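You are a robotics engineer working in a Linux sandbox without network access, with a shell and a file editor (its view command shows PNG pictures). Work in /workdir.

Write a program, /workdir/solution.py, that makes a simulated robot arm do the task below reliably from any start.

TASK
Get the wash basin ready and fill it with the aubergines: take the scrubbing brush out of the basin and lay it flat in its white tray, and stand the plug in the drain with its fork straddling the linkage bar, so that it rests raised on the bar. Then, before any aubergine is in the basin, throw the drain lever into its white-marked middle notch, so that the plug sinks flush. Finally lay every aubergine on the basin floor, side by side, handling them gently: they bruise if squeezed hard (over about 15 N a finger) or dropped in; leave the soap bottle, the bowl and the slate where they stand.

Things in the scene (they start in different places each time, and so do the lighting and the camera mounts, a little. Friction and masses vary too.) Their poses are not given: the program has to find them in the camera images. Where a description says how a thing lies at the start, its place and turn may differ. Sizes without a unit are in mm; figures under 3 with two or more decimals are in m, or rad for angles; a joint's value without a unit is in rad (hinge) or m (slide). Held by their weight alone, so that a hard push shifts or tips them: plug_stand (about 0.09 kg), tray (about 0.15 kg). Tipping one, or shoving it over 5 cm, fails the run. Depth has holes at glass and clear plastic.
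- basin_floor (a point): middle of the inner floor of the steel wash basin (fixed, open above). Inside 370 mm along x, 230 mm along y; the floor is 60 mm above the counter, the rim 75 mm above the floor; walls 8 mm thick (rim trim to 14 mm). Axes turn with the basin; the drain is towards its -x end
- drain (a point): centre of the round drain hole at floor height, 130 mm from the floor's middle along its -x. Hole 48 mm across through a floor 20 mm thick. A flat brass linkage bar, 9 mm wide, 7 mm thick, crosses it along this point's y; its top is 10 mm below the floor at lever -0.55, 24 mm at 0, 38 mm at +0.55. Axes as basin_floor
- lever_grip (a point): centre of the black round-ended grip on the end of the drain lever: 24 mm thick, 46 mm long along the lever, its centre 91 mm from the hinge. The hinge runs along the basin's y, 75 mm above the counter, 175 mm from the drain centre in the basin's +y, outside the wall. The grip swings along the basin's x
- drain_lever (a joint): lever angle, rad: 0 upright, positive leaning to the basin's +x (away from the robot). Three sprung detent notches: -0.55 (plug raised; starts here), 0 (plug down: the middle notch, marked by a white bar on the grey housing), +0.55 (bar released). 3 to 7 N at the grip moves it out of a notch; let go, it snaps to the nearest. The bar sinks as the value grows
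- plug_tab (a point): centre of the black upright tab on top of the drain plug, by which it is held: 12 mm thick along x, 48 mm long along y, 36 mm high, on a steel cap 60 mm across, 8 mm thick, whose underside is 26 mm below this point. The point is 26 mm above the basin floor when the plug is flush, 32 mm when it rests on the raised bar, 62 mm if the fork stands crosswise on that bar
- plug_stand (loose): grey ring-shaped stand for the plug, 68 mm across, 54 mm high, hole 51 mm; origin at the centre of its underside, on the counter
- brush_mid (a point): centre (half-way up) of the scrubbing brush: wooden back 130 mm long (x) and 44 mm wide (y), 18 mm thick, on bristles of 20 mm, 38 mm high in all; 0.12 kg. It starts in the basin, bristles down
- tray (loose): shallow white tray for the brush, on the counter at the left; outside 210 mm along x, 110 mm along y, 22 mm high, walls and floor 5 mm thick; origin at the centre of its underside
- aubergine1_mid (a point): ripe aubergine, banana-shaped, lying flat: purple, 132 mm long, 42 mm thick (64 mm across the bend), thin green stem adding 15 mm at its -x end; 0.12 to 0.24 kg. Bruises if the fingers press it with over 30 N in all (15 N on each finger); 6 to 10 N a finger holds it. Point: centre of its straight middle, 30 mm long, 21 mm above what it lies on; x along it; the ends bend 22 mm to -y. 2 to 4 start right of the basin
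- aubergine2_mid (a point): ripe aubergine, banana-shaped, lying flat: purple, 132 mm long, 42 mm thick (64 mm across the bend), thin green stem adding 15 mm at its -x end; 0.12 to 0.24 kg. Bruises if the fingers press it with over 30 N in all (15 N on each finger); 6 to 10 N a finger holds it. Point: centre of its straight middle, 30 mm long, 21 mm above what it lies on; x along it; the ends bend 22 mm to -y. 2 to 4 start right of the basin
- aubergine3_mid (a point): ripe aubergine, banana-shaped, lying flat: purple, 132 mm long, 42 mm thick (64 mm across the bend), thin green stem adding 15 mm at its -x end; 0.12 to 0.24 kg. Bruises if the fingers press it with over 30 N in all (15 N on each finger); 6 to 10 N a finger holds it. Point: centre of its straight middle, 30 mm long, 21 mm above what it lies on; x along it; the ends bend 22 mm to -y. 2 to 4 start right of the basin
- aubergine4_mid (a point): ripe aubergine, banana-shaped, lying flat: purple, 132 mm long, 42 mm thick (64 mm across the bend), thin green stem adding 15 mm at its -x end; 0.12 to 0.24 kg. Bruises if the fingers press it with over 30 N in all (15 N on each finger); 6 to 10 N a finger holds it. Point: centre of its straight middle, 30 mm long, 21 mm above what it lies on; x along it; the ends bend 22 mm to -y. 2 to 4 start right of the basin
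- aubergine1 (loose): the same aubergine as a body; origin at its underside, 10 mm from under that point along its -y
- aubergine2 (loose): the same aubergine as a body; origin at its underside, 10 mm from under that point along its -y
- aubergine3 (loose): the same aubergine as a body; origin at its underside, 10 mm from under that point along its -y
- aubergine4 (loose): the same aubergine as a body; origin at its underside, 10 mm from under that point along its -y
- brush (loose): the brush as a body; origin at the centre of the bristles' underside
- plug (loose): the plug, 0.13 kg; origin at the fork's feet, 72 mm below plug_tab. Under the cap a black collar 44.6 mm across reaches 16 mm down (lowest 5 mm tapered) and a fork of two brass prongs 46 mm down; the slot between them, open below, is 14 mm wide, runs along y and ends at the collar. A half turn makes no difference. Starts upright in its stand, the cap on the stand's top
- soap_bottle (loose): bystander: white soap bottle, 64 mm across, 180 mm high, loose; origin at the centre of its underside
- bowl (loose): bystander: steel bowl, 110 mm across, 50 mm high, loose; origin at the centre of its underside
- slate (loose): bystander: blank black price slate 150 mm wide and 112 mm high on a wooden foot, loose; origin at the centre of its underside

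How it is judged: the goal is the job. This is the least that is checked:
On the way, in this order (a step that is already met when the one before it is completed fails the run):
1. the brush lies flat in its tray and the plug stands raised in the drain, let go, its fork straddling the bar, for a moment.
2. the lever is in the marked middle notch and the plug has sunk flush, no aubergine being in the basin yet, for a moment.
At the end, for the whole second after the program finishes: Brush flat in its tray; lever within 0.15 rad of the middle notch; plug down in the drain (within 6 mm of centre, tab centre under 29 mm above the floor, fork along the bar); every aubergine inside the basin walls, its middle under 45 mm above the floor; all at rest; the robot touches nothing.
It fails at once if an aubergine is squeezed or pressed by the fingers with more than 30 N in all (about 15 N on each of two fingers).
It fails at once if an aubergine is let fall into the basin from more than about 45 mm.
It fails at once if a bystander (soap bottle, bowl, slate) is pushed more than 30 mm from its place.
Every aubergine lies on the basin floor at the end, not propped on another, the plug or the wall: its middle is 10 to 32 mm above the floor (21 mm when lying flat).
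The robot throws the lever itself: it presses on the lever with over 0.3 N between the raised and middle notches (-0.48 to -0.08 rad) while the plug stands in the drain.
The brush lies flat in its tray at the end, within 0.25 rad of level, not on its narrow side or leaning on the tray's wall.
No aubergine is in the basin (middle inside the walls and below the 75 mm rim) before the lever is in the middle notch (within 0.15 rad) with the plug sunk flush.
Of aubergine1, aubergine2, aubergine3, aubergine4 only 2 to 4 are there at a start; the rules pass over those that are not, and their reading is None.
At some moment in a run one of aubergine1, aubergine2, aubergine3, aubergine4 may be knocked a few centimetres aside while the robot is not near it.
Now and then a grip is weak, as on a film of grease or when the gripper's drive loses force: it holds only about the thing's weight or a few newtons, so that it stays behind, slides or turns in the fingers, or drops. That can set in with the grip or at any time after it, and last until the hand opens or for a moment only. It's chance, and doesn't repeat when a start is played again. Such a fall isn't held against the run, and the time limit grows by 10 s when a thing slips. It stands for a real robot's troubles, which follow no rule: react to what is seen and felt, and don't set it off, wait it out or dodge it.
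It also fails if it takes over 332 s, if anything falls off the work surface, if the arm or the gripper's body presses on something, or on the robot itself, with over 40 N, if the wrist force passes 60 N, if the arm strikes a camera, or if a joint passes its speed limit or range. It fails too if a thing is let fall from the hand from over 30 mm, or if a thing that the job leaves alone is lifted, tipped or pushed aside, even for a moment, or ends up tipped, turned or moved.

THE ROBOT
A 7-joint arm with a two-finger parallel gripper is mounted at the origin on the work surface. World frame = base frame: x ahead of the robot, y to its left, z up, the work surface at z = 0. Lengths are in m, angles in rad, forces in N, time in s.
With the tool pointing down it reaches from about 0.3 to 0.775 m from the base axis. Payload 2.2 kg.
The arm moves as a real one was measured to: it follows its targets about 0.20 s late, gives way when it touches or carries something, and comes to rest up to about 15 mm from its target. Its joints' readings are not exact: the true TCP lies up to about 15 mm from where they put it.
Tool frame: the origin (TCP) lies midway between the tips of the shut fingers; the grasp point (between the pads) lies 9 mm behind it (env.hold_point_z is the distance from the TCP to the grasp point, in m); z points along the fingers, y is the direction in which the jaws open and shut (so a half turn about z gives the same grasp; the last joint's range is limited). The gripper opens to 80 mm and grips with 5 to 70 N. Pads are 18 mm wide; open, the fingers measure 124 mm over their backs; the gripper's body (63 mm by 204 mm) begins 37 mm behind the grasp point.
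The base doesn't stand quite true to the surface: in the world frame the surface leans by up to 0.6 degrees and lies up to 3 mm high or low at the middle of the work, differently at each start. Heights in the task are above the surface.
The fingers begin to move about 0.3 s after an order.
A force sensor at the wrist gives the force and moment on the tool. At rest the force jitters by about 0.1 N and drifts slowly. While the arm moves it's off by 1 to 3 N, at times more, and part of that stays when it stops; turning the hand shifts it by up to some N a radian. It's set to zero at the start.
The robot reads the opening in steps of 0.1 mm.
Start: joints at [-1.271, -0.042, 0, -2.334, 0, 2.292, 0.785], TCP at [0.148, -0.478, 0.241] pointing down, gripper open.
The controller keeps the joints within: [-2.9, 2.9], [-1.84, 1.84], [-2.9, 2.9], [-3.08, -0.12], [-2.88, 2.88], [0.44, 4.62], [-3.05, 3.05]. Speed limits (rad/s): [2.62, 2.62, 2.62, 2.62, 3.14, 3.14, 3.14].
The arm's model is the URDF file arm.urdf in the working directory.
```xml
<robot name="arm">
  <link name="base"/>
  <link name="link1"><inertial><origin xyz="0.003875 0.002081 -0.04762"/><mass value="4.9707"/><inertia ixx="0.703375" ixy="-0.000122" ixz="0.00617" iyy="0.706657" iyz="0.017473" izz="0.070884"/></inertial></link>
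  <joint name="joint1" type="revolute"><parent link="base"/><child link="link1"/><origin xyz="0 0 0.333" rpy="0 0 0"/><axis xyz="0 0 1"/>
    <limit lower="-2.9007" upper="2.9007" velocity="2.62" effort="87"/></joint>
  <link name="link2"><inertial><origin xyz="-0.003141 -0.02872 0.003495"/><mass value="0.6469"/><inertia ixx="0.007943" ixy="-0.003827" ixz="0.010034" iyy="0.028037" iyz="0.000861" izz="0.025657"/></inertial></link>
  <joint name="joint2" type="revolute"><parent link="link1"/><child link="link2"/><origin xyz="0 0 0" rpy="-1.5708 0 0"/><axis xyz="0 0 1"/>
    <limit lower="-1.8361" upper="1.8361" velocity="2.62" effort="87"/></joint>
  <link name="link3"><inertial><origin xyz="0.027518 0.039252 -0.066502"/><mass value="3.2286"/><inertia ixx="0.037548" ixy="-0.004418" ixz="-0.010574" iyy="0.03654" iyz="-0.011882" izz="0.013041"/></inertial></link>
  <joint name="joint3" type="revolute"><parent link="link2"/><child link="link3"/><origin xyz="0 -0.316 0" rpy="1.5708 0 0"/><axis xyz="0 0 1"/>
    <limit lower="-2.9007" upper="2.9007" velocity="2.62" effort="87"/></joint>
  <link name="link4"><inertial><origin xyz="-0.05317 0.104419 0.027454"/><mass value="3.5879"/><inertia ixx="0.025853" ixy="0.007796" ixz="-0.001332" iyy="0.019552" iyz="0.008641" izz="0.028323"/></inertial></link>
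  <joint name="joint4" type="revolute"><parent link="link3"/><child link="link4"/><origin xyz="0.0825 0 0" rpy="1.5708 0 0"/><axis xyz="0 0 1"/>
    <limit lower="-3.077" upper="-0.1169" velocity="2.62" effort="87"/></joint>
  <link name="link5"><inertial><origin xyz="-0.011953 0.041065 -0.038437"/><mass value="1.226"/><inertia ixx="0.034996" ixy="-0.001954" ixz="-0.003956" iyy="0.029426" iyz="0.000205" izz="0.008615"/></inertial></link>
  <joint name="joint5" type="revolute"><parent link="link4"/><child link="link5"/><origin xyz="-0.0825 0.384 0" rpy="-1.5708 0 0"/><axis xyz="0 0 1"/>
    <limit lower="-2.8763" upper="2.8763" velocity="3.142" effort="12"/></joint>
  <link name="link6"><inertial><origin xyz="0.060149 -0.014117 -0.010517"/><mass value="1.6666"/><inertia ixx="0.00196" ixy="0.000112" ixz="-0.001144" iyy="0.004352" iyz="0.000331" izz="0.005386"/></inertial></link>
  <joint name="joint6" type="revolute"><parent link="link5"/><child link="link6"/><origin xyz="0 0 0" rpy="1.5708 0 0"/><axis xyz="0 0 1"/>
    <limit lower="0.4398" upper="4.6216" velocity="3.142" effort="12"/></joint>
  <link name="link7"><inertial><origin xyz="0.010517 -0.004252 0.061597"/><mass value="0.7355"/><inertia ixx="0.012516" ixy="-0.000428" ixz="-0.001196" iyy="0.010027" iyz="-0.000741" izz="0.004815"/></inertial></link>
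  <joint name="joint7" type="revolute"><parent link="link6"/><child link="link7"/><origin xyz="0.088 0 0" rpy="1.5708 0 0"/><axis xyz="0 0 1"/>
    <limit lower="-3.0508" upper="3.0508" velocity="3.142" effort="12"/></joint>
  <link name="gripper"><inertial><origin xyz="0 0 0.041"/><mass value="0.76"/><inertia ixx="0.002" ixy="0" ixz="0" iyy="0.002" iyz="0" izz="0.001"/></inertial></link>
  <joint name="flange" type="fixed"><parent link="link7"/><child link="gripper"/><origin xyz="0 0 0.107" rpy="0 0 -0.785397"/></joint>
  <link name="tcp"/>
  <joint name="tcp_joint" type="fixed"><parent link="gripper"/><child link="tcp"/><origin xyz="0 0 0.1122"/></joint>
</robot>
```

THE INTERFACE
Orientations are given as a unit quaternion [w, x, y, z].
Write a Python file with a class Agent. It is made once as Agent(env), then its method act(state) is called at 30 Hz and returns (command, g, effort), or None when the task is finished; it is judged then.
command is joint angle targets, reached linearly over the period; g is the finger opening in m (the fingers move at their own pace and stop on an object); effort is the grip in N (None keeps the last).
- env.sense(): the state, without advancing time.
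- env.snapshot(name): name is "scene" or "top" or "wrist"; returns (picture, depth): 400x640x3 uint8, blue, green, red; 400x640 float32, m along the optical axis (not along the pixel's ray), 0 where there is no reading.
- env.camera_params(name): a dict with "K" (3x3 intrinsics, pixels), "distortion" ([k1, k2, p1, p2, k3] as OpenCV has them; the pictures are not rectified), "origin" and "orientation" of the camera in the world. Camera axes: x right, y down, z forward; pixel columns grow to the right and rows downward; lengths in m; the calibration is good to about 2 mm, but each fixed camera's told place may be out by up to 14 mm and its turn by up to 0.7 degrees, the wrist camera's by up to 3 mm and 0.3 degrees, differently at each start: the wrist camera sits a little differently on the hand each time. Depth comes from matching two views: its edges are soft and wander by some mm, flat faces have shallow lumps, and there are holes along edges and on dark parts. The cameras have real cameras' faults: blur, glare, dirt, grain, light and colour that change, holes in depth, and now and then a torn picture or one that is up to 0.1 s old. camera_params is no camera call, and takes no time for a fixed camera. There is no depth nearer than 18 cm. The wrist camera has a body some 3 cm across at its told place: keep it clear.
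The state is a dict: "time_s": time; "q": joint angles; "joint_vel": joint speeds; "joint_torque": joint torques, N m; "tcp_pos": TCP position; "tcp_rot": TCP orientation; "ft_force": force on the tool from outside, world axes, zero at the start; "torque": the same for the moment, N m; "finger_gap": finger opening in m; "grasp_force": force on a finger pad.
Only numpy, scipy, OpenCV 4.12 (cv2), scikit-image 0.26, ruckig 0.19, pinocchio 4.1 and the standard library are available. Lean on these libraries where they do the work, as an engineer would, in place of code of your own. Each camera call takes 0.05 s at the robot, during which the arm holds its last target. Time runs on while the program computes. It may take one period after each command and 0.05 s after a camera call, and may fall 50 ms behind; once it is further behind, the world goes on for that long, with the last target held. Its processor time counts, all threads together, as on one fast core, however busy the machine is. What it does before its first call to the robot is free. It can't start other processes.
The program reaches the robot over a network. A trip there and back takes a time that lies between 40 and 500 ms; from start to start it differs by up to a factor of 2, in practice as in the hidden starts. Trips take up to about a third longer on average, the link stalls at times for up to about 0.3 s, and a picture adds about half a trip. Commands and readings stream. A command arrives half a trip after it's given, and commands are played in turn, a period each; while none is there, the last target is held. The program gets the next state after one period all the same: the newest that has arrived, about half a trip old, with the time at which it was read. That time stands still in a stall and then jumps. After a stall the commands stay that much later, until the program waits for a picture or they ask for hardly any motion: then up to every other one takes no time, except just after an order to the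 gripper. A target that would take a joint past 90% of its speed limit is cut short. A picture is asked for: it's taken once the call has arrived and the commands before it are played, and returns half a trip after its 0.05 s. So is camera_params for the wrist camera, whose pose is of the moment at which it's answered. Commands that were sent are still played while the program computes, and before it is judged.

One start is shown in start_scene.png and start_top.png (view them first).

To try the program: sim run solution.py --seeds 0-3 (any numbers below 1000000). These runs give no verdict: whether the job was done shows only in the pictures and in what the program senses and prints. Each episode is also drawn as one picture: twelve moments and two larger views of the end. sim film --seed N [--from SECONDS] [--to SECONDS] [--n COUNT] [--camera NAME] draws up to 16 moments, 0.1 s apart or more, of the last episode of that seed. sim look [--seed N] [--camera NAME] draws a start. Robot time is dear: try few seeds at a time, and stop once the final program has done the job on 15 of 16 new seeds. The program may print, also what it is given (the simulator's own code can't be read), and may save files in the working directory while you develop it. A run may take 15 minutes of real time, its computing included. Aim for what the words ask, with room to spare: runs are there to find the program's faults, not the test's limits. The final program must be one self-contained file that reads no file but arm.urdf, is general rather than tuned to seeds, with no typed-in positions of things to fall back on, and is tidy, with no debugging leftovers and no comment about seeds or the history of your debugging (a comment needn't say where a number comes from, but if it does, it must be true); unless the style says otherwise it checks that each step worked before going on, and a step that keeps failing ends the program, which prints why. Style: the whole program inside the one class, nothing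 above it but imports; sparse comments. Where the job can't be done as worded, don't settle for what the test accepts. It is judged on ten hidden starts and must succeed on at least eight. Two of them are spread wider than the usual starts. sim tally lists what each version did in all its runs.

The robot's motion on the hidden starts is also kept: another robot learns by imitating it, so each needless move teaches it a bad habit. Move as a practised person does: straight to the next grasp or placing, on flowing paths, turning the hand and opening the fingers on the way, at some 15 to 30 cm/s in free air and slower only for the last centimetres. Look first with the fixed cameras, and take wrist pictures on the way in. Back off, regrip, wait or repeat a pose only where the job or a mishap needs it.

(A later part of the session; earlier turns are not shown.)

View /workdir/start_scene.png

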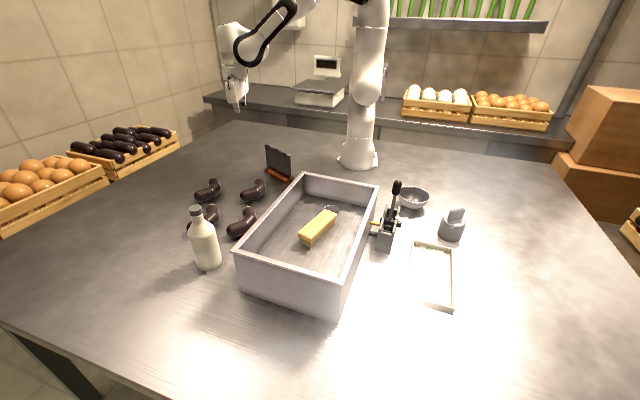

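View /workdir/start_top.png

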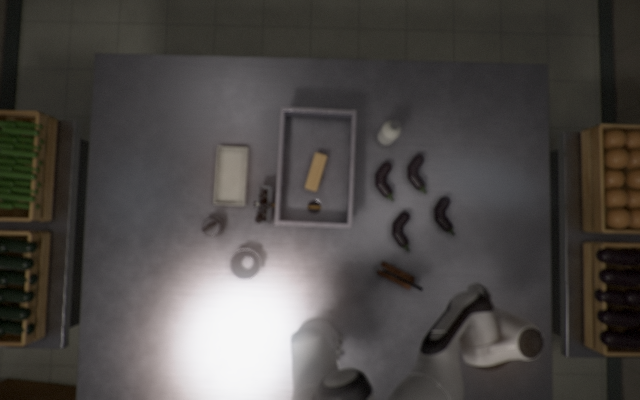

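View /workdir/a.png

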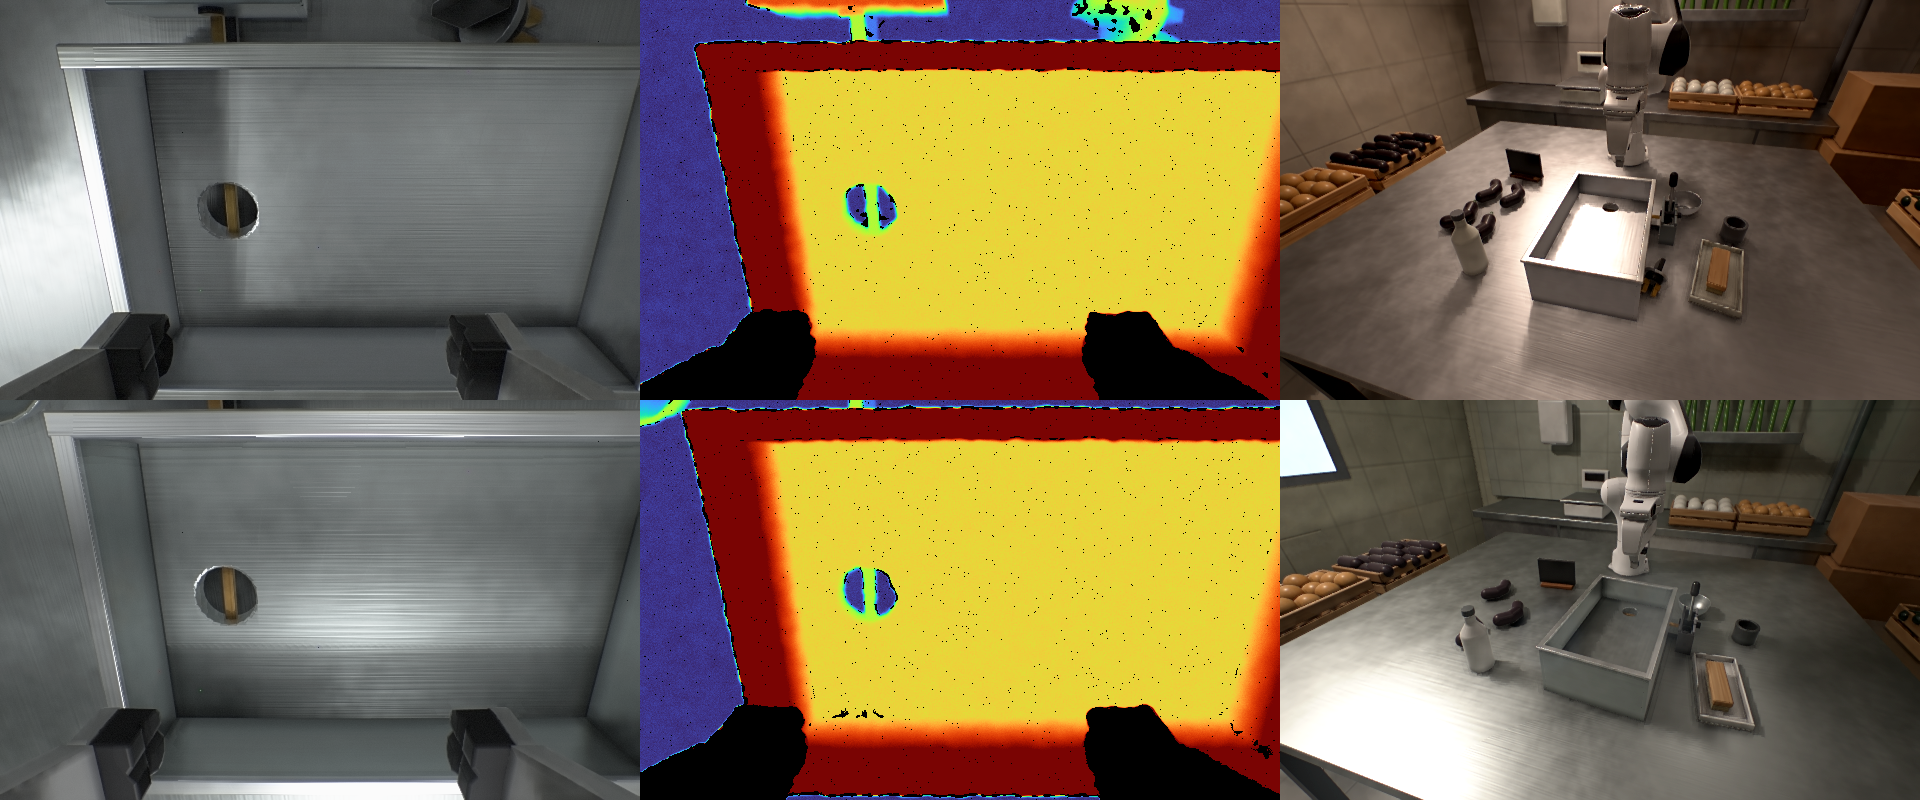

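```bash
cd /workdir; sh inj.sh 11 "PLAN={2:0.25,4:1.0,6:2.6}"; sh inj.sh 13 "PLAN={1:0.8,4:1.6}"
```

```text
seed 11: stopped at 112.60 s: the program stopped with an error, or used up its computing time (112.6 s, 1.04 s of it while the program computed)
  peaks (forces smoothed over 0.04 s; joint_speed as a share of its limit): {'wrist_N': 10.61, 'joint_speed': 0.6}
  printed:
    Traceback (most recent call last):
      File "/workdir/dev.py", line 1023, in act
        r=super().act(st)
      File "/workdir/dev.py", line 991, in act
        name=f'd/run{int(_t.time()*1000)%10**9}.pkl';print(name);pickle.dump((s.log,s.env.pics,s.views),open(name,'wb'))
                                                                 ~~~~~~~~~~~^^^^^^^^^^^^^^^^^^^^^^^^^^^^^^^^^^^^^^^^^^^^
    OSError: [Errno 27] File too large
     12.2 s: tab (array([-0.1491,  0.369 , -2.4557]), np.float64(0.0973))
     14.8 s: INJECT
     15.7 s: it slipped from the fingers
     16.2 s: move lost
     19.0 s: the plug is not on the bar yet
     19.0 s: tab (array([-0.1512,  0.3688, -2.4578]), np.float64(0.0973))
     29.2 s: tab (array([-0.1298, -0.0009,  1.5766]), np.float64(0.1093))
     34.1 s: lever -0.03
     34.1 s: tab (array([-0.1296, -0.0017,  1.5769]), np.float64(0.1032))
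     40.1 s: INJECT
     41.1 s: it slipped from the fingers
     41.6 s: move lost
     42.9 s: sort ([array([-0.2119, -0.4335,  0.0302]), array([-0.0055, -0.357 , -0.1935]), array([ 0.0152, -0.4442, -0.3749]), array([-0.1093, -0.1964, -3.1055])], [])
     42.9 s: 0 of 4 aubergines lie in the basin, 4 found elsewhere
     51.3 s: place [0.131  0.008  1.5708] [ 0.7232  0.0453  0.0744  1.5975  0.     -0.33  ]
     56.5 s: room 5.0 [ 0.6243 -0.3323  0.0111 -0.2752 -0.12   -0.1   ]
     61.6 s: INJECT
     62.1 s: place [0.064  0.008  1.5708] [ 0.663   0.0432  0.0711  1.5946 -0.12   -0.1   ]
     62.5 s: it slipped from the fingers
     63.0 s: move lost
     64.3 s: room 3.7 [ 0.5862  0.0517  0.0715  2.8392  0.12   -0.3   ]
     64.3 s: room 3.7 [ 0.5862  0.0517  0.0715  2.8392  0.12   -0.3   ]
     64.3 s: sort ([array([-0.0137,  0.0171, -0.3262]), array([ 0.0014, -0.4377, -0.3429]), array([-0.1367, -0.1854, -3.1774])], [array([0.1346, 0.006 , 1.5783])])
     64.3 s: 1 of 4 aubergines lie in the basin, 3 found elsewhere
     66.8 s: room 3.5 [ 0.5847  0.0528  0.0715 -0.3142 -0.12    0.3   ]
     66.8 s: room 3.5 [ 0.5847  0.0528  0.0715 -0.3142 -0.12    0.3   ]
     71.8 s: place [0.064  0.008  1.5708] [ 0.6549  0.0417  0.0711  1.5953 -0.12    0.    ]
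     80.0 s: it slipped from the fingers
     80.4 s: move lost
     82.0 s: room 2.2 [ 0.7139  0.047   0.0723 -1.3674  0.      0.3   ]
     82.0 s: room 2.2 [ 0.7139  0.047   0.0723 -1.3674  0.      0.3   ]
     82.0 s: sort ([array([0.1139, 0.0125, 1.7497]), array([0.0458, 0.0035, 1.8024]), array([-0.1328, -0.1864, -3.1142]), array([ 0.0221, -0.4486, -0.3185])], [])
     82.0 s: 0 of 4 aubergines lie in the basin, 4 found elsewhere
     84.8 s: room -5.9 [ 0.7334  0.044   0.0744 -1.5342 -0.12    0.3   ]
     84.8 s: room -2.3 [ 0.7334  0.0448  0.0743 -1.5342  0.      0.3   ]
     84.8 s: no room for the hand around an aubergine
     85.9 s: sort ([array([-0.1319, -0.1892, -3.1172]), array([ 0.0083, -0.4373, -0.3345])], [array([0.0654, 0.0068, 1.6352]), array([0.1345, 0.0099, 1.5754])])
     85.9 s: 2 of 4 aubergines lie in the basin, 2 found elsewhere
     88.0 s: room -2.0 [ 0.464  -0.157   0.0121 -0.4861  0.36    0.3   ]
     88.0 s: room -2.0 [ 0.464  -0.157   0.0121 -0.4861  0.36    0.3   ]
     88.0 s: no room for the hand around an aubergine
     89.0 s: room 2.0 [ 0.7127  0.0427  0.0716 -1.4071  0.      0.3   ]
     89.0 s: room 2.0 [ 0.7127  0.0427  0.0716 -1.4071  0.      0.3   ]
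     89.0 s: sort ([array([0.1126, 0.0083, 1.71  ]), array([0.0468, 0.0072, 1.7658]), array([-0.1085, -0.1975, -3.0857]), array([ 0.0001, -0.4401, -0.3092])], [])
     89.0 s: 0 of 4 aubergines lie in the basin, 4 found elsewhere
     91.3 s: room -5.3 [ 0.7335  0.0456  0.0744 -1.5344  0.12    0.3   ]
     91.3 s: room -2.8 [ 0.7335  0.0448  0.0743 -1.5344  0.      0.3   ]
     91.3 s: no room for the hand around an aubergine
     92.3 s: sort ([array([-0.1347, -0.1855, -3.1444]), array([ 0.005 , -0.4347, -0.2807])], [array([0.0654, 0.007 , 1.6312]), array([0.1346, 0.0094, 1.5797])])
     92.3 s: 2 of 4 aubergines lie in the basin, 2 found elsewhere
     94.3 s: room -2.1 [ 0.4634 -0.1572  0.0121 -0.4915  0.36    0.3   ]
     94.3 s: room -2.1 [ 0.4634 -0.1572  0.0121 -0.4915  0.36    0.3   ]
     94.3 s: no room for the hand around an aubergine
     95.4 s: room 1.8 [ 0.7129  0.0451  0.0714 -1.3968  0.      0.3   ]
     95.4 s: room 1.8 [ 0.7129  0.0451  0.0714 -1.3968  0.      0.3   ]
     95.4 s: sort ([array([0.0472, 0.0026, 1.8499]), array([-0.1086, -0.1973, -3.0846]), array([ 0.0056, -0.4371, -0.2755])], [array([0.1129, 0.0108, 1.7203])])
     95.4 s: 1 of 4 aubergines lie in the basin, 3 found elsewhere
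     97.4 s: room -1.8 [ 0.6654  0.0364  0.0721 -1.4863 -0.36    0.3   ]
     97.4 s: room 3.4 [ 0.6629  0.0431  0.0717  1.6553 -0.36   -0.1   ]
    103.2 s: place [-0.003   0.008   1.5708] [ 0.593   0.0414  0.0717  1.5924 -0.36   -0.1   ]
    107.7 s: room -8.7 [ 0.496  -0.164   0.0121  0.077  -0.36    0.3   ]
    107.7 s: room -8.7 [ 0.496  -0.164   0.0121  0.077  -0.36    0.3   ]
    107.7 s: no room for the hand around an aubergine
    108.8 s: room 2.1 [ 0.7129  0.0427  0.0716  1.6439  0.     -0.3   ]
    108.8 s: room 2.1 [ 0.7129  0.0427  0.0716  1.6439  0.     -0.3   ]
    108.8 s: sort ([array([0.1129, 0.0108, 1.7203]), array([-0.106 , -0.1958, -3.0928]), array([ 0.0178, -0.448 , -0.3536])], [array([0.0025, 0.0002, 1.5528])])
    108.8 s: 1 of 4 aubergines lie in the basin, 3 found elsewhere
    111.3 s: room -4.5 [ 0.7334  0.0447  0.0743 -1.5313  0.      0.3   ]
    111.3 s: room -4.5 [ 0.7334  0.0447  0.0743 -1.5313  0.      0.3   ]
    111.3 s: no room for the hand around an aubergine
    112.3 s: sort ([array([-0.1362, -0.1878, -3.0674]), array([ 0.0077, -0.4367, -0.3147])], [array([0.0008, 0.0094, 1.566 ]), array([0.1368, 0.0115, 1.5749])])
    112.3 s: 2 of 4 aubergines lie in the basin, 2 found elsewhere
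    Stopped: could not lay every aubergine on the basin floor
    d/run223131149.pkl
seed 11 drawn, picture: /workdir/pics/film_31_11.png
1 run
seed 13: ran (34.23 s, 0.38 s of it while the program computed)
  peaks (forces smoothed over 0.04 s; joint_speed as a share of its limit): {'wrist_N': 38.73, 'joint_speed': 0.51}
  printed:
      7.0 s: INJECT
      8.1 s: it slipped from the fingers
      8.6 s: move lost
      8.6 s: the brush is not in its tray yet
     11.6 s: room 0.1 [ 0.6084  0.0851  0.0841 -0.0232  0.      0.24  ]
     14.1 s: the fingers closed to 57 mm instead of 44
     14.7 s: pick False err [-0.3 -1.1  2.  -3.   0.4  0.4] gap 67.6 F 0.0
     14.7 s: the brush is not in its tray yet
     21.0 s: move touched
     23.9 s: the brush is not in its tray yet
     27.9 s: room 0.9 [ 0.6057  0.0881  0.0842  3.0975  0.     -0.28  ]
     30.4 s: the fingers closed to 57 mm instead of 44
     30.9 s: pick False err [-0.4 -1.8  0.8 -2.6 -1.4  0.4] gap 68.1 F 0.0
     30.9 s: the brush is not in its tray yet
    Stopped: could not lay the brush in its tray
    d/run223166472.pkl
seed 13 drawn, picture: /workdir/pics/film_32_13.png
1 run
```

View /workdir/pics/film_31_11.png

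```bash
cd /workdir; rm d/run223131149.pkl; python3 vw.py d/run223166472.pkl; python3 lg.py d/run223166472.pkl 19.5 21.5 3
```

View /workdir/a.png

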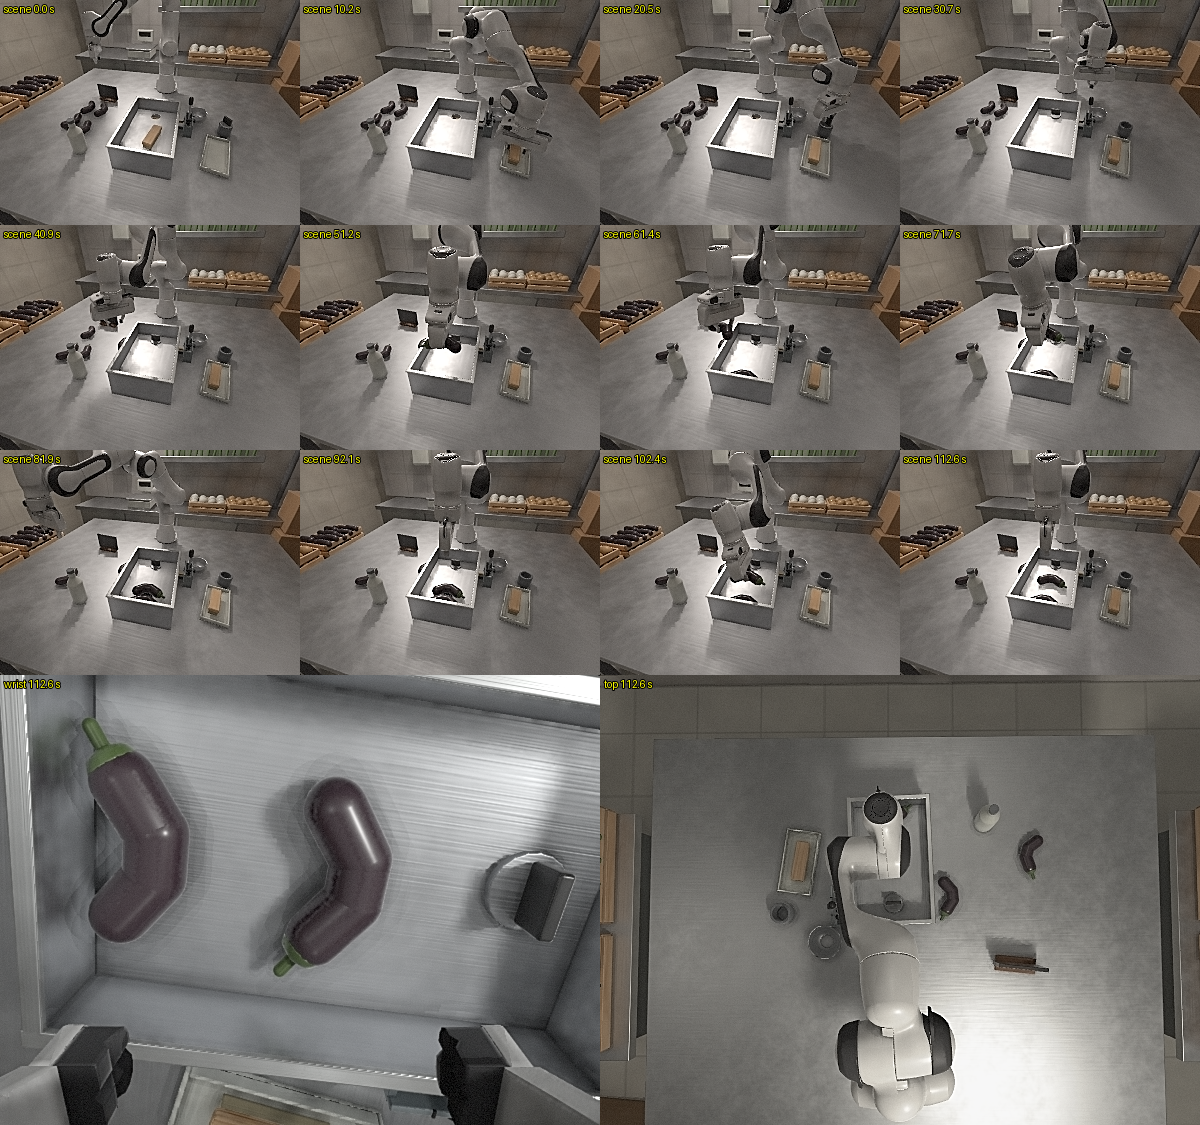

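```text
19.53 [607.3  80.6  83.6] [607.9  80.7  87.6] [ 2. -4.  3.] trim [3.  0.3 3.1] F [ 0.7 -0.5  0.2] 72.0 0 v0.02
19.63 [607.3  80.6  83.6] [608.2  80.7  87.6] [ 2. -4.  3.] trim [2.8 0.3 3.1] F [ 0.7 -0.7  0.9] 72.0 0 v0.00
19.73 [607.3  80.6  83.6] [608.2  80.7  87.6] [ 2. -4.  3.] trim [2.6 0.3 2.8] F [ 0.4 -0.7  1.9] 72.0 0 v0.00
19.83 [607.3  80.6  83.6] [608.2  80.7  87.6] [ 2. -4.  3.] trim [2.5 0.2 2.3] F [ 0.6 -0.6  1.5] 72.0 0 v0.00
19.93 [607.3  80.6  83.6] [608.2  80.7  87.6] [ 2. -4.  3.] trim [2.5 0.2 2.3] F [ 0.6 -0.7  1.4] 72.0 0 v0.00
20.03 [607.3  80.6  83.6] [608.2  80.7  87.6] [ 2. -4.  3.] trim [2.5 0.2 2.3] F [ 0.2 -0.5  2.1] 70.9 0 v0.00
20.13 [607.3  80.6  83.6] [608.2  80.7  87.6] [ 2. -4.  3.] trim [2.5 0.2 2.3] F [ 0.3 -1.   2.8] 62.7 0 v0.00
20.23 [607.3  80.6  83.6] [608.1  82.5  87.6] [ 4. -5.  4.] trim [2.5 0.2 2.3] F [ 1.3  1.8 -0. ] 53.0 1 v0.07
20.33 [607.3  80.6  83.6] [608.2  83.2  87.6] [ 5. -5.  3.] trim [2.5 0.2 2.3] F [0.2 0.4 3. ] 51.8 30 v0.01
20.43 [607.3  80.6  84.6] [608.2  83.2  87.6] [ 5. -5.  3.] trim [ 2.3 -0.3  1.5] F [0.2 0.1 3.2] 51.8 30 v0.00
20.52 [607.3  80.6  89.2] [608.2  83.2  87.6] [ 5. -5.  3.] trim [ 2.2 -0.8  1. ] F [0.4 0.3 3.1] 51.8 30 v0.00
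20.63 [607.3  80.6  98.5] [608.2  83.1  87.6] [ 4. -5.  3.] trim [ 2.  -1.3  0.9] F [ 1.8  1.6 -0.6] 51.8 30 v0.00
20.73 [607.3  80.6 112.3] [608.3  83.1  87.8] [ 4. -5.  3.] trim [ 2.  -1.3  0.9] F [ 5.4  2.4 -8.4] 51.8 30 v0.00
20.83 [607.3  80.6 128.9] [608.3  83.1  88. ] [ 4. -6.  3.] trim [ 2.  -1.3  0.9] F [  9.1   3.4 -16.8] 51.8 30 v0.00
20.93 [607.3  80.6 145.9] [608.5  83.1  88.3] [ 4. -5.  3.] trim [ 2.  -1.3  0.9] F [ 14.8   5.1 -31. ] 51.8 30 v0.03
21.03 [607.3  80.6 151.6] [608.6  83.2  88.7] [ 4. -1.  2.] trim [ 2.  -1.3  0.9] F [ 13.8   3.9 -35.2] 51.9 30 v0.18
21.13 [607.3  80.6 151.6] [608.2  83.1  91.2] [ 5. 15. -2.] trim [ 2.  -1.3  0.9] F [  9.2   3.1 -35.5] 52.0 30 v0.34
21.23 [607.3  80.6 151.6] [607.8  83.   94.5] [ 5. 26. -5.] trim [ 2.  -1.3  0.9] F [  6.7   1.9 -23.2] 52.1 30 v0.02
21.32 [607.3  80.6 151.6] [607.8  83.   94.5] [ 5. 25. -5.] trim [ 2.  -1.3  0.9] F [  7.5   2.6 -30.1] 52.1 30 v0.00
21.43 [607.3  80.6 151.6] [607.9  83.   95.1] [ 5. 25. -5.] trim [ 2.  -1.3  0.9] F [-0.9 -0.8 -5.3] 52.8 0 v0.11
```

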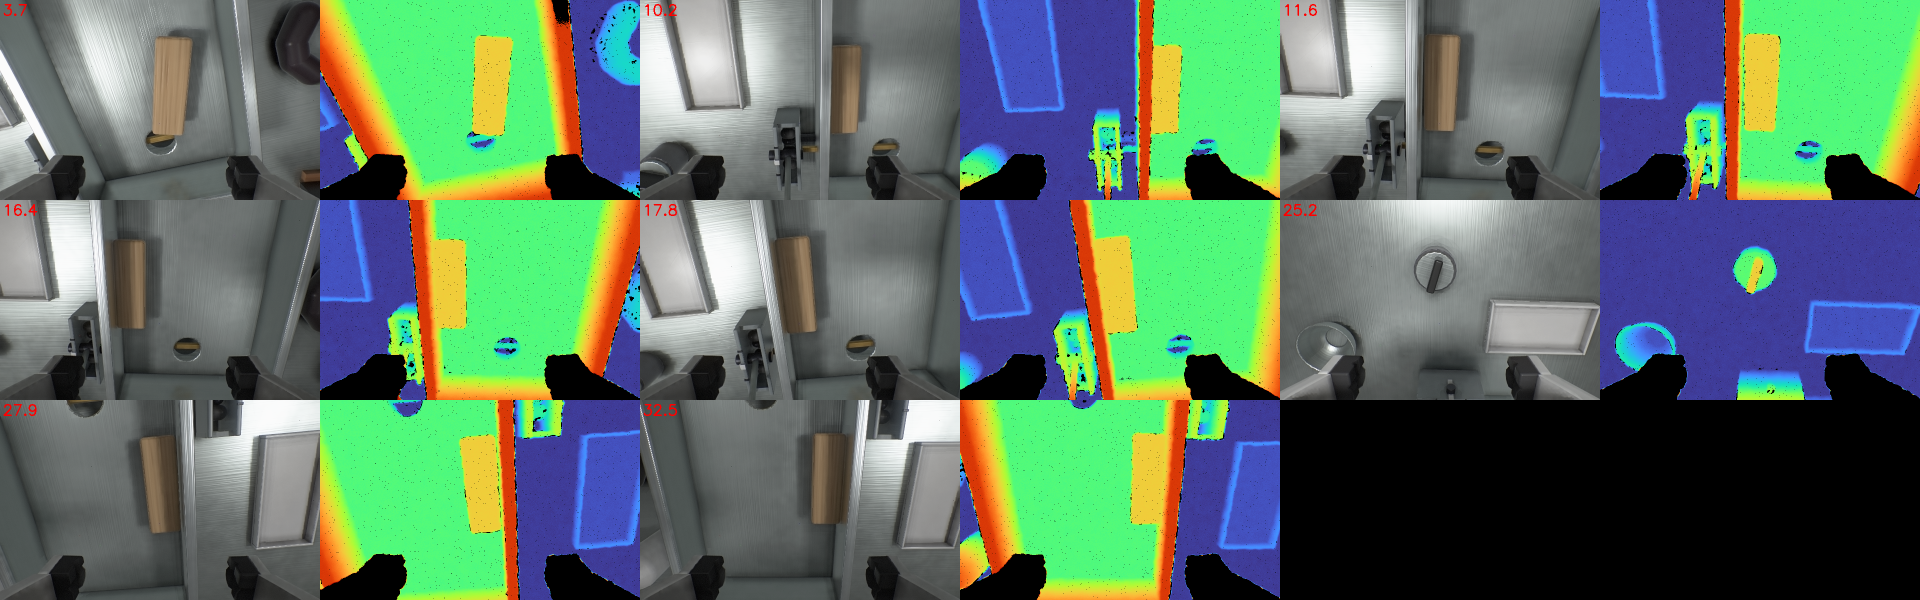

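```bash
cd /workdir; cat > e6.py <<'E'
s=open('solution.py').read()
def sec(a,b,new):
    global s
    i=s.index(a);j=s.index(b,i);s=s[:i]+new+s[j:]
sec('    # ---- brush','    def _brush_in_tray','''    # ---- brush

    def _clear_brush(self):
        spot = self._from_basin(self.brush)
        for attempt in range(self.TRIES + 2):
            yield from self._travel([*spot[:2], 0.25, self._nearest_yaw(spot[2], spot), 0, 0], self.OPEN)
            view, brush = yield from self._sight(self._sight_brush, spot)
            if brush is not None:
                if attempt == 0:
                    self.basin[:2] += brush.spot[:2] - spot[:2]
                if self._support(brush.spot):
                    self._refine_basin(view)
                if (yield from self._move_brush(view, brush)):
                    return
            self._note("the brush is not in its tray yet")
            spot = self._find_brush((yield from self._rescan()).points)
        raise self.Failure("could not lay the brush in its tray")

    def _move_brush(self, view, brush):
        """Ends above the plug, from where the scene camera has the tray in clear view."""
        others = self._obstacles(view, lambda p: self._brush_outline(self._into(brush.spot, p)) < 0.008)
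        yaw = self._nearest_yaw(brush.spot[2], brush.spot)
        # The hand's body barely fits between the walls: lean it, or let the jaws draw the brush over.
        options = sorted(itertools.product((0, -0.004, 0.004, -0.008, 0.008), (0, -0.25, 0.25), np.arange(-0.32, 0.33, 0.04)),
                         key=lambda option: abs(np.array(option)) @ [15, 2, 1])
        grasps = (self._reaching(self._out_of(brush.spot, [0, aside, brush.top]), self.BRUSH_BITE, yaw, pitch, roll)
                  for aside, pitch, roll in options)
        grasp, room = self._roomiest(grasps, others, 0.072, 0.006)
        if room < 0.002:
            yield from self._draw_clear(brush.spot, self._brush_outline, [0, 0, brush.top], others)
            return False
        if not (yield from self._pick(grasp, 0.072, 30, self.BRUSH)):
            return False
        tray = self._from_basin(self.tray)
        yaw = self._nearest_yaw(tray[2], tray)
        places = (self._reaching(self._out_of(tray, [0, aside, 0.043]), self.BRUSH_BITE, yaw, grasp[4], roll)
                  for roll in (0, -0.1, 0.1, -0.2, 0.2, -0.3, 0.3) for aside in (0, 0.008, -0.008, 0.016, -0.016))
        place, _ = self._roomiest(places, self._obstacles(), 0.06, 0.008)
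        if not (yield from self._set_down(self._route(self._lifted(place, 0.09)), place)):
            return False
        yield from self._release(0.06)
        yield from self._hover_over_plug(self._from_basin(self.plug))
        yield from self._settle()
        return any(self._brush_in_tray(self._fixed_points(name)) for name in ("scene", "scene", "top"))

''')
sec('    def _stand_plug','    def _move_plug','''    def _stand_plug(self):
        view, tab = yield from self._sight(self._sight_tab, self._from_basin(self.plug))
        for _ in range(self.TRIES + 1):
            if tab is not None and (yield from self._move_plug(view, tab)):
                view, tab = yield from self._inspect_drain()
            else:
                spot = self._find_plug((yield from self._rescan()).points)
                yield from self._hover_over_plug(spot)
                view, tab = yield from self._sight(self._sight_tab, spot)
            if self._plug_seated(tab, self.TAB_RAISED):
                return
            self._note("the plug is not on the bar yet")
        raise self.Failure("could not stand the plug in the drain")

''')
sec('        width = 0.048 if by_ends','    def _insert','''        load = self.PLUG_BY_ENDS if by_ends else self.PLUG
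        if room < 0:
            raise self.Failure("no room for the hand around the plug")
        if not (yield from self._pick(grasp, load.width + 0.026, 45, load)):
            return False
        along = self._into(self.held.at[[0, 1, 3]], tab.spot)[0]
        bite = tab.top - self.held.at[2]
        across = 0 if by_ends else np.pi / 2
        for _ in range(2):
            drain = self._drain()
            if not (yield from self._travel([*drain[:2], 0.27, self._nearest_yaw(drain[2] + across, drain), 0, 0])):
                return False
            _, drain = yield from self._sight(self._sight_drain)
            if drain is None:
                raise self.Failure("cannot see the drain")
            yaw = self._nearest_yaw(drain[2] + across, drain)
            seat = self._out_of([*drain[:2], yaw], [-along, 0, self.FLOOR + self.TAB_RAISED - bite])
            if (yield from self._insert(np.array([*seat, yaw, 0, 0]))):
                yield from self._release(load.width + 0.02)
                return True
            if self.held is None:
                return False
            self._note("the plug does not go in")
        yield from self._put_back()
        return False

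''')
sec('    def _insert','    def _drain(','''    def _insert(self, seat):
        """Straight down; where the fork or collar catches, circle under light pressure until it drops."""
        home = self._lifted(seat, -0.002)
        route = [(self._lifted(seat, 0.11), self.NEAR), (self._lifted(seat, 0.05), 0.12), (home, self.SLOW)]
        for _ in range(3):
            if (yield from self._move(route, touch=6)) == "lost":
                return False
            yield from self._hold(0.1)
            caught = self._measured()[2]
            if caught < seat[2] + 0.003:
                return True
            self._note(f"the plug is caught {1000 * (caught - seat[2]):.0f} mm up")
            centre = np.r_[self.pose[:2], caught - 0.007, seat[3:]]
            turn = np.linspace(0, 6 * np.pi, 49)
            offsets = np.linspace(0.003, 0.01, len(turn))[:, None] * np.c_[np.cos(turn), np.sin(turn), np.zeros((len(turn), 4))]
            spiral = [(centre + offset, 0.03) for offset in offsets]
            if (yield from self._move(spiral, until=lambda: self._measured()[2] < caught - 0.003)) != "met":
                return False
            home[:2] = self._measured()[:2]
            route = [(np.r_[home[:2], self.pose[2:]], self.SLOW), (home, self.SLOW)]
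        return False

    def _inspect_drain(self):
        yield from self._travel([*self._drain()[:2], 0.22, self.pose[3], 0, 0], self.OPEN)
        return (yield from self._sight(self._sight_tab, self._drain()))

    def _plug_seated(self, tab, height):
        drain = self._drain()
        return (tab is not None and abs(tab.top - self.FLOOR - height) < 0.003
                and np.hypot(*(tab.spot - drain)[:2]) < 0.007 and abs(np.cos(tab.spot[2] - drain[2])) < 0.35)

''')
sec('            yield from self._travel([*self._drain()[:2], 0.22, self.pose[3], 0, 0], self.OPEN)\n            view = yield from self._look()\n            angle','            self._note(f"the plug is not flush','''            _, tab = yield from self._inspect_drain()
            angle = self._lever_angle()
            if abs(angle) < 0.2 and self._plug_seated(tab, self.TAB_FLUSH):
                return
''')
sec('    def _press_plug','    def _lever_angle','''    def _press_plug(self):
        drain = self._drain()
        top = np.array([*drain[:2], self.FLOOR + self.TAB_FLUSH - 0.01, self._nearest_yaw(drain[2] + np.pi / 2, drain), 0, 0])
        yield from self._move([(self._lifted(top, 0.07), 0.1)] + self._descent(top), opening=0, touch=12)

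''')
sec('    def _fill_basin','    @staticmethod\n    def _free','''    def _fill_basin(self):
        waiting, laid = self.aubergines, []
        total = len(waiting)
        # Four fit in a row only if the hand leans over the far wall for the first.
        slots = [0.131, 0.064, -0.003, -0.070] if total > 3 else 0.070 - 0.070 * np.arange(total)
        for _ in range(2 * total + self.TRIES + 2):
            smooth = bool(waiting) and (yield from self._move_aubergine(self._from_basin(waiting.pop(0)), slots, laid))
            if smooth and waiting:
                continue
            scan = yield from self._rescan()
            waiting = self._aubergines_outside(scan.points)
            if not scan.over_basin:
                if len(waiting) + len(laid) == total and waiting:
                    continue
                scan = yield from self._rescan(self.basin)
                waiting = self._aubergines_outside(scan.points) or waiting
            astray, laid = self._judge_row(scan.view, slots, strict=bool(waiting))
            waiting = astray + waiting
            if not waiting and len(laid) >= total:
                return
            self._note(f"{len(laid)} of {total} aubergines are laid, {len(waiting)} found elsewhere")
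        raise self.Failure("could not lay every aubergine on the basin floor")

    def _move_aubergine(self, spot, slots, laid):
        """True if all went as planned; otherwise the caller has to look at what happened."""
        height = max(self._support(spot) + 0.17, self._safe_height(spot[:2]))
        yield from self._travel([*spot[:2], height, self._nearest_yaw(spot[2], spot, spot[2]), 0, 0], self.OPEN)
        view, seen = yield from self._sight(self._sight_aubergine, spot)
        if seen is None:
            return False
        bite = self.LEANING_BITE if self._free(slots, laid)[0] > self.UPRIGHT_X else self.AUBERGINE_BITE
        others = self._around_aubergine(view, seen)
        grasp, opening, room = self._aubergine_grasp(seen, others, bite)
        if room < 0.001:
            yield from self._draw_clear(seen.spot, self._aubergine_outline, [0, -0.018, seen.height + self.RADIUS], others)
            return False
        if not (yield from self._pick(grasp, opening, 10, self.AUBERGINE)):
            return False
        flip = 1 if np.cos(grasp[3] - seen.spot[2]) > 0 else -1
        above = self._from_basin([min(self._free(slots, laid)[0], 0.11), 0, flip * np.pi / 2])
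        if not (yield from self._travel([*above[:2], 0.235, above[2], *grasp[4:]])):
            return False
        view = yield from self._look()
        self._refine_basin(view)
        laid[:] = self._check_row(view, laid)
        place, spot = self._aubergine_place(view, grasp, bite, flip, self._free(slots, laid), laid)
        if place is None:
            self._note("no room in the basin until the row is put in order")
            yield from self._put_back()
            laid.clear()
            return False
        if not (yield from self._set_down([(self._lifted(place, 0.1), self.NEAR)], place)):
            return False
        shifted = abs(self.state["finger_gap"] - self.held.gap) > 0.002 or self._measured()[2] > place[2] + 0.008
        rolls = abs(place[5] - grasp[5]) > 0.15
        yield from self._release(self.state["finger_gap"] + (0.013 if rolls else 0.008))
        laid.append(spot)
        return not shifted

    def _around_aubergine(self, view, seen):
        return self._obstacles(view, lambda p: self._aubergine_outline(self._into(seen.spot, p)) < 0.007)

''')
sec('    def _aubergine_grasp','        middle =','''    def _aubergine_grasp(self, seen, others, bite):
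''')
sec('    def _sort_aubergines','    def _lost(','''    def _aubergines_outside(self, points):
        """Nearest to the basin first."""
        found = self._find_aubergines(points[self._box(self._into(self.basin, points), *self.BASIN_HALF) > 0.011])
        return sorted((self._to_basin(seen.spot) for seen in found), key=lambda spot: -spot[1])

    def _judge_row(self, view, slots, strict):
        """The aubergines in the basin that have to be laid again, and those that may stay."""
        astray, laid = [], []
        for seen in self._find_aubergines(view.points[self._support(view.points) > 0]):
            spot = self._to_basin(seen.spot)
            flat = seen.height < self.FLOOR + self.RADIUS + 0.005 and seen.slope < 0.1
            in_slot = np.sin(spot[2]) > 0.96 and min(abs(spot[0] - x) for x in slots) < 0.012
            tidy = in_slot if strict else abs(np.sin(spot[2])) > 0.8
            if flat and (tidy or self._aubergine_grasp(seen, self._around_aubergine(view, seen), self.AUBERGINE_BITE)[2] < 0.004):
                laid.append(spot)
            else:
                astray.append(spot)
        return astray, laid

    # ---- handling

    def _pick(self, grasp, opening, grip, load):
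        self.opening = opening
        above = self._lifted(grasp, min(0.085, self.pose[2] - grasp[2]))
        if (yield from self._move([(above, self.NEAR)] + self._descent(grasp), touch=8)) != "done":
            self._note("the hand met something on its way down")
            return False
        self.opening, self.grip = 0.0, grip
        gaps = deque(maxlen=4)
        for step in range(60):
            yield self._servo(self.pose, correct=step < 10)
            gaps.append(self.state["finger_gap"])
            stopped = np.ptp(gaps) < 0.0005 and gaps[-1] < opening - 0.004
            if stopped and (step > 30 or step > 10 and self.state["grasp_force"] > 2):
                break
        if abs(gaps[-1] - load.width) > 0.007:
            self._note(f"the fingers closed to {1000 * gaps[-1]:.0f} mm instead of {1000 * load.width:.0f}")
            yield from self._release(opening)
            return False
        self.held = SimpleNamespace(**vars(load), gap=gaps[-1], at=self._measured(), level=self.level)
        return True

    def _set_down(self, approach, place):
        outcome = yield from self._move(approach + self._descent(self._lifted(place, -0.003)), touch=6)
        if outcome in ("touched", "blocked") and self._measured()[2] > place[2] + 0.022:
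            self._note("something is in the way")
            yield from self._put_back()
        return self.held is not None

    def _put_back(self):
        place = self._pose(self.level.inverse() * self.held.level * self._placement(self.held.at), self.held.at[3])
        far = np.linalg.norm((self.pose - place)[:3]) > 0.03
        approach = self._route(self._lifted(place, 0.1)) if far else []
        if (yield from self._move(approach + self._descent(self._lifted(place, -0.002)), touch=6)) != "lost":
            yield from self._release(self.held.gap + 0.012)

    def _release(self, opening):
        self.opening, self.held = opening, None
        for _ in range(45):
            yield self._servo(self.pose, correct=False)
            if self.state["finger_gap"] > opening - 0.005:
                break

    def _draw_clear(self, spot, outline, top, others):
        """Where the jaws have no room, press lightly on a thing's back and slide it into the open."""
        self._note("no room for the jaws; sliding it clear")
        point = self._out_of(spot, top)

        def room_after(shift):
            if any(outline(self._into(spot, others - share * shift)).min() < -0.002 for share in (0.5, 1)):
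                return -1.0
            grasp = np.r_[spot[:2] + shift[:2], point[2] - 0.025, spot[2], 0, 0]
            return min(max(self._clearance(grasp + [0, 0, 0, 0, 0, roll], others, 0.06) for roll in (0, -0.2, 0.2)), 0.012)

        shifts = [length * np.array([np.cos(a), np.sin(a), 0]) for length in (0.04, 0.07)
                  for a in spot[2] + np.pi / 4 * np.array([2, 6, 1, 3, 5, 7, 0, 4])]
        shift = max(shifts, key=room_after)
        presses = (np.array([*point, yaw, pitch, 0]) for pitch in (0, -0.2, 0.2, -0.35, 0.35, -0.5, 0.5)
                   for yaw in self._yaws(spot[2] + np.pi / 2, spot))
        press, room = self._roomiest(presses, np.vstack([others, others - shift]), 0.055, 0.005)
        if room < 0 or room_after(shift) < 0:
            raise self.Failure("a thing lies where the hand can neither grasp nor slide it")
        self.opening = 0.055
        pressed = self._lifted(press, -0.011)
        yield from self._move(self._route(self._lifted(press, 0.1)) + self._descent(pressed), touch=6)
        yield from self._move([(pressed + [*(1.15 * shift), 0, 0, 0], 0.06)], until=lambda: False)

''')
open('solution.py','w').write(s)
from ed import rep
rep('''    # How far the fingertips''','''    TAB_RAISED, TAB_FLUSH = 0.050, 0.044

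    # Width between the jaws, weight, and how far the load reaches around and below the fingertips.
    BRUSH = SimpleNamespace(width=0.044, weight=1.2, radius=0.07, hang=0.03)
    PLUG = SimpleNamespace(width=0.012, weight=1.3, radius=0.035, hang=0.08)
    PLUG_BY_ENDS = SimpleNamespace(width=0.048, weight=1.3, radius=0.035, hang=0.08)
    AUBERGINE = SimpleNamespace(width=0.043, weight=1.8, radius=0.085, hang=0.025)

    # How far the fingertips''')
rep("    RADIUS = 0.021\n\n","    RADIUS = 0.021\n")
rep('''        return (yield from self._move(self._route(np.array(goal, float)), opening))
''','''        """False if the load did not come along."""
        for _ in range(2):
            outcome = yield from self._move(self._route(np.array(goal, float)), opening)
            if outcome != "blocked":
                return outcome == "done"
            self._note("the hand is caught on something")
            if self.held is not None:
                yield from self._put_back()
                return False
            yield from self._move([(self._lifted(self.pose, 0.04), 0.06)])
        raise self.Failure("the hand keeps running into something")
''')
rep('''            if force > (touch if touch and time > times[-2] - 0.3 else 28):
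                return outcome if outcome == "lost" else "touched"
''','''            if force > 20:
                self.pose = self._jump(self._measured())
                return "lost" if outcome == "lost" else "blocked"
            if touch and force > touch and time > times[-2] - 0.3 and outcome == "done":
                return "touched"
''')
rep('''    def _hold(self''','''    def _jump(self, pose):
        """Restart the reference at this pose, at rest."""
        goal = self.level * self._placement(pose)
        self.q, self.speed = self._solve(goal.translation + self.trim[:3], pin.exp3(self.trim[3:]) @ goal.rotation), np.zeros(7)
        return pose

    def _hold(self''')
rep("goal = self.level * pin.SE3(self._rotation(self.pose), self.pose[:3])\n        self.recent","goal = self.level * self._placement(self.pose)\n        self.recent")
rep('''    @staticmethod
    def _pose(''','''    def _placement(self, pose):
        return pin.SE3(self._rotation(pose), pose[:3])

    @staticmethod
    def _pose(''')
rep("self._find_brush(SimpleNamespace(points=top[self._support(top) > 0]))","self._find_brush(top[self._support(top) > 0])")
rep("self._find_plug(SimpleNamespace(points=both[local[:, 1] > self.BASIN_HALF[1]]))","self._find_plug(both[local[:, 1] > self.BASIN_HALF[1]])")
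rep('''[self._to_basin(seen.spot) for seen in self._find_aubergines(both[local[:, 1] < -self.BASIN_HALF[1]])]
        self.aubergines.sort(key=lambda spot: -spot[1])
''','''self._aubergines_outside(both)
''')
rep("def _find_brush(self, scan):\n        spot, score = self._match(scan.points,","def _find_brush(self, points):\n        spot, score = self._match(points,")
rep("def _find_plug(self, scan):\n        spot, score = self._match(scan.points,","def _find_plug(self, points):\n        spot, score = self._match(points,")
rep("near = scan.points[np.hypot(*(scan.points[:, :2]","near = points[np.hypot(*(points[:, :2]")
rep('''    def _sight_drain(self, view):
''','''    def _sight_drain(self, view):
        self._refine_basin(view)
''')
rep('''    def _sight_aubergine(self, points, near, reach):
        points = points[np.hypot(*(points[:, :2] - near[:2]).T) < reach + 0.09]
''','''    def _sight_aubergine(self, view, near):
        points = view.points[np.hypot(*(view.points[:, :2] - near[:2]).T) < 0.16]
''')
rep('''        spots = [spot for spot, score in matches if score > 0.5]
        return self._fit_aubergine(points, min(spots, key=lambda s: np.hypot(*(s - near)[:2]))) if spots else None
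''','''        spots = sorted((spot for spot, score in matches if score > 0.62), key=lambda spot: np.hypot(*(spot - near)[:2]))
        return next(filter(None, (self._fit_aubergine(points, spot) for spot in spots)), None)
''')
s=open('solution.py').read()
sec('    def _look(','    def _calibrate_mount','''    def _sight(self, finder, *args):
        for _ in range(3):
            view = yield from self._look()
            seen = finder(view, *args)
            if seen is not None:
                break
        return view, seen

    def _look(self):
        """A wrist picture at rest, on which the working frame is levelled anew."""
        yield from self._settle()
        for attempt in range(self.TRIES):
            depth = self.env.snapshot("wrist")[1]
            self.state = self.env.sense()
            if self.start_holes is not None:
                self._calibrate_mount((depth == 0) & self.start_holes)
                self.start_holes = None
            camera = self._tcp() * self.mount
            points, solid = self._cloud("wrist", depth, camera, 2)
            sample = points[solid][::5]
            sample = sample[abs(self._box(self._into(self.basin, sample), *self.BASIN_HALF)) > 0.02]
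            try:
                level = self._levelling(sample, self._support(sample), self.state["tcp_pos"][:2], 0.002)
                break
            except self.Failure:
                if attempt == self.TRIES - 1:
                    raise
        self.pose = self._pose(level.inverse() * self.level * self._placement(self.pose), self.pose[3])
        self.level = level
        points = (points - level.translation) @ level.rotation
        return SimpleNamespace(points=points[solid], raw=points, camera=level.inverse() * camera)

''')
sec('    def _rescan','    # ---- finding','''    def _rescan(self, where=None):
        """Rise above where something was last lost or let go, and look with every camera."""
        if where is None:
            where = self.pose if self.lost_at is None else self.lost_at
        self.lost_at = None
        over_basin = bool(self._support(where[:3]))
        goal = [*where[:2], 0.25, self.pose[3], 0, 0]
        if over_basin:
            # The camera looks back past the fingers, so it sees the whole floor from a little ahead.
            middle = self._from_basin([0, 0, np.pi / 2])
            yaw = self._nearest_yaw(middle[2], middle)
            goal = [*self._out_of([*middle[:2], yaw], [0.025, 0, 0.29]), yaw, 0, 0]
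        yield from self._travel(goal, self.OPEN)
        view = yield from self._look()
        points = np.vstack([view.points[::2], self._fixed_points("top"), self._fixed_points("scene")])
        return SimpleNamespace(view=view, points=points, over_basin=over_basin)

''')
open('solution.py','w').write(s)
E
python3 e6.py
python3 - <<'E'
s=open('hook.py').read()
s=s.replace("im=r[0],d=r[1],","im=cv2.imencode('.jpg',r[0])[1],d=cv2.imencode('.png',(np.clip(r[1],0,6)*1e4).astype(np.uint16),[cv2.IMWRITE_PNG_COMPRESSION,0])[1],")
s=s.replace("_sort_aubergines(s,*a):\n        r=super()._sort_aubergines(*a)","_judge_row(s,*a,**k):\n        r=super()._judge_row(*a,**k)")
open('hook.py','w').write(s)
s=open('u.py').read()
s+='''
def load(f):
    r=pickle.load(open(f,'rb'))
    for p in r[1]:
        if p['im'].ndim<3:p['im']=cv2.imdecode(p['im'],1);p['d']=cv2.imdecode(p['d'],-1).astype(np.float32)/1e4
    return r
'''
open('u.py','w').write(s)
E
sed -i '/^def load/d' rp.py; sed -i "s/log,pics,views=pickle.load(open(f,'rb'))/log,pics,views=load(f)/" vw.py
OMP_NUM_THREADS=1 python3 off.py | grep -v match | awk '{print $(NF-1)}' | xargs
sh inj.sh 11 "PLAN={3:1.0,5:2.6}"; sh inj.sh 13 "PLAN={1:0.8}"
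```

```text
3 4 3 4 2 2 3 2 4 2 4 4
seed 11: ran (99.97 s, 0.67 s of it while the program computed)
  peaks (forces smoothed over 0.04 s; joint_speed as a share of its limit): {'wrist_N': 11.24, 'joint_speed': 0.57}
  printed:
     12.2 s: tab (array([-0.1496,  0.3693, -2.4839]), np.float64(0.0974))
     22.4 s: tab (array([-0.13  , -0.0001,  1.5801]), np.float64(0.1092))
     27.4 s: tab (array([-0.1295, -0.0012,  1.5782]), np.float64(0.1032))
     27.4 s: lever -0.02
     33.1 s: INJECT
     34.0 s: it slipped from the fingers
     34.5 s: move lost
     37.8 s: room -8.0 [ 0.5087 -0.1646  0.0147  0.0304 -0.36    0.3   ]
     37.8 s: room -8.0 [ 0.5087 -0.1646  0.0147  0.0304 -0.36    0.3   ]
     37.8 s: no room for the jaws; sliding it clear
     40.2 s: move touched
     50.7 s: place [0.131  0.008  1.5708] [ 0.7224  0.0465  0.0744 -1.5424  0.      0.33  ]
     55.9 s: room 5.4 [ 0.6247 -0.335   0.0117 -0.2764 -0.24   -0.3   ]
     61.0 s: INJECT
     61.5 s: place [0.064  0.008  1.5708] [ 0.6624  0.0431  0.0717  1.5925 -0.24   -0.3   ]
     61.9 s: it slipped from the fingers
     62.4 s: move lost
     63.6 s: sort ([array([-0.0079,  0.    , -1.5689])], [array([0.1357, 0.0103, 1.5525])])
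     63.6 s: 1 of 4 aubergines are laid, 3 found elsewhere
     73.0 s: place [0.064  0.008  1.5708] [0.6609 0.043  0.071  1.5975 0.     0.    ]
     83.9 s: place [-0.003   0.008   1.5708] [0.5944 0.0407 0.071  1.5983 0.     0.    ]
     94.4 s: place [-0.07    0.008   1.5708] [0.5276 0.0382 0.071  1.5977 0.     0.    ]
     98.2 s: sort ([], [array([-0.0658,  0.0083,  1.573 ]), array([-0.0002,  0.0068,  1.5721]), array([0.0668, 0.0078, 1.5814]), array([0.1346, 0.0168, 1.4054])])
    Done.
    d/run223453014.pkl
seed 11 drawn, picture: /workdir/pics/film_33_11.png
1 run
seed 13: ran (84.75 s, 0.53 s of it while the program computed)
  peaks (forces smoothed over 0.04 s; joint_speed as a share of its limit): {'wrist_N': 10.23, 'joint_speed': 0.57}
  printed:
      7.0 s: INJECT
      8.1 s: it slipped from the fingers
      8.6 s: move lost
      8.6 s: the brush is not in its tray yet
     11.5 s: room -4.2 [ 0.6107  0.0687  0.0845  0.0522 -0.25    0.24  ]
     11.5 s: no room for the jaws; sliding it clear
     15.9 s: the brush is not in its tray yet
     29.4 s: tab (array([-0.1759,  0.4386,  1.3036]), np.float64(0.0977))
     39.6 s: tab (array([-0.1291,  0.0004,  1.5729]), np.float64(0.1095))
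     44.7 s: tab (array([-0.1277, -0.0014,  1.5755]), np.float64(0.1035))
     44.7 s: lever -0.03
     51.9 s: place [0.07   0.008  1.5708] [ 0.6797 -0.0091  0.0716  1.5202 -0.36    0.    ]
     59.6 s: it slipped from the fingers
     60.1 s: move lost
     68.8 s: place [0.     0.008  1.5708] [ 0.6117 -0.0075  0.071   1.5235  0.      0.    ]
     78.7 s: place [-0.07    0.008   1.5708] [ 0.5419 -0.0047  0.071   1.5234  0.      0.    ]
     82.9 s: sort ([], [array([0.0719, 0.0052, 1.6496]), array([-0.067 ,  0.0077,  1.583 ]), array([0.0035, 0.0066, 1.5964])])
    Done.
    d/run223537898.pkl
seed 13 drawn, picture: /workdir/pics/film_34_13.png
1 run
```

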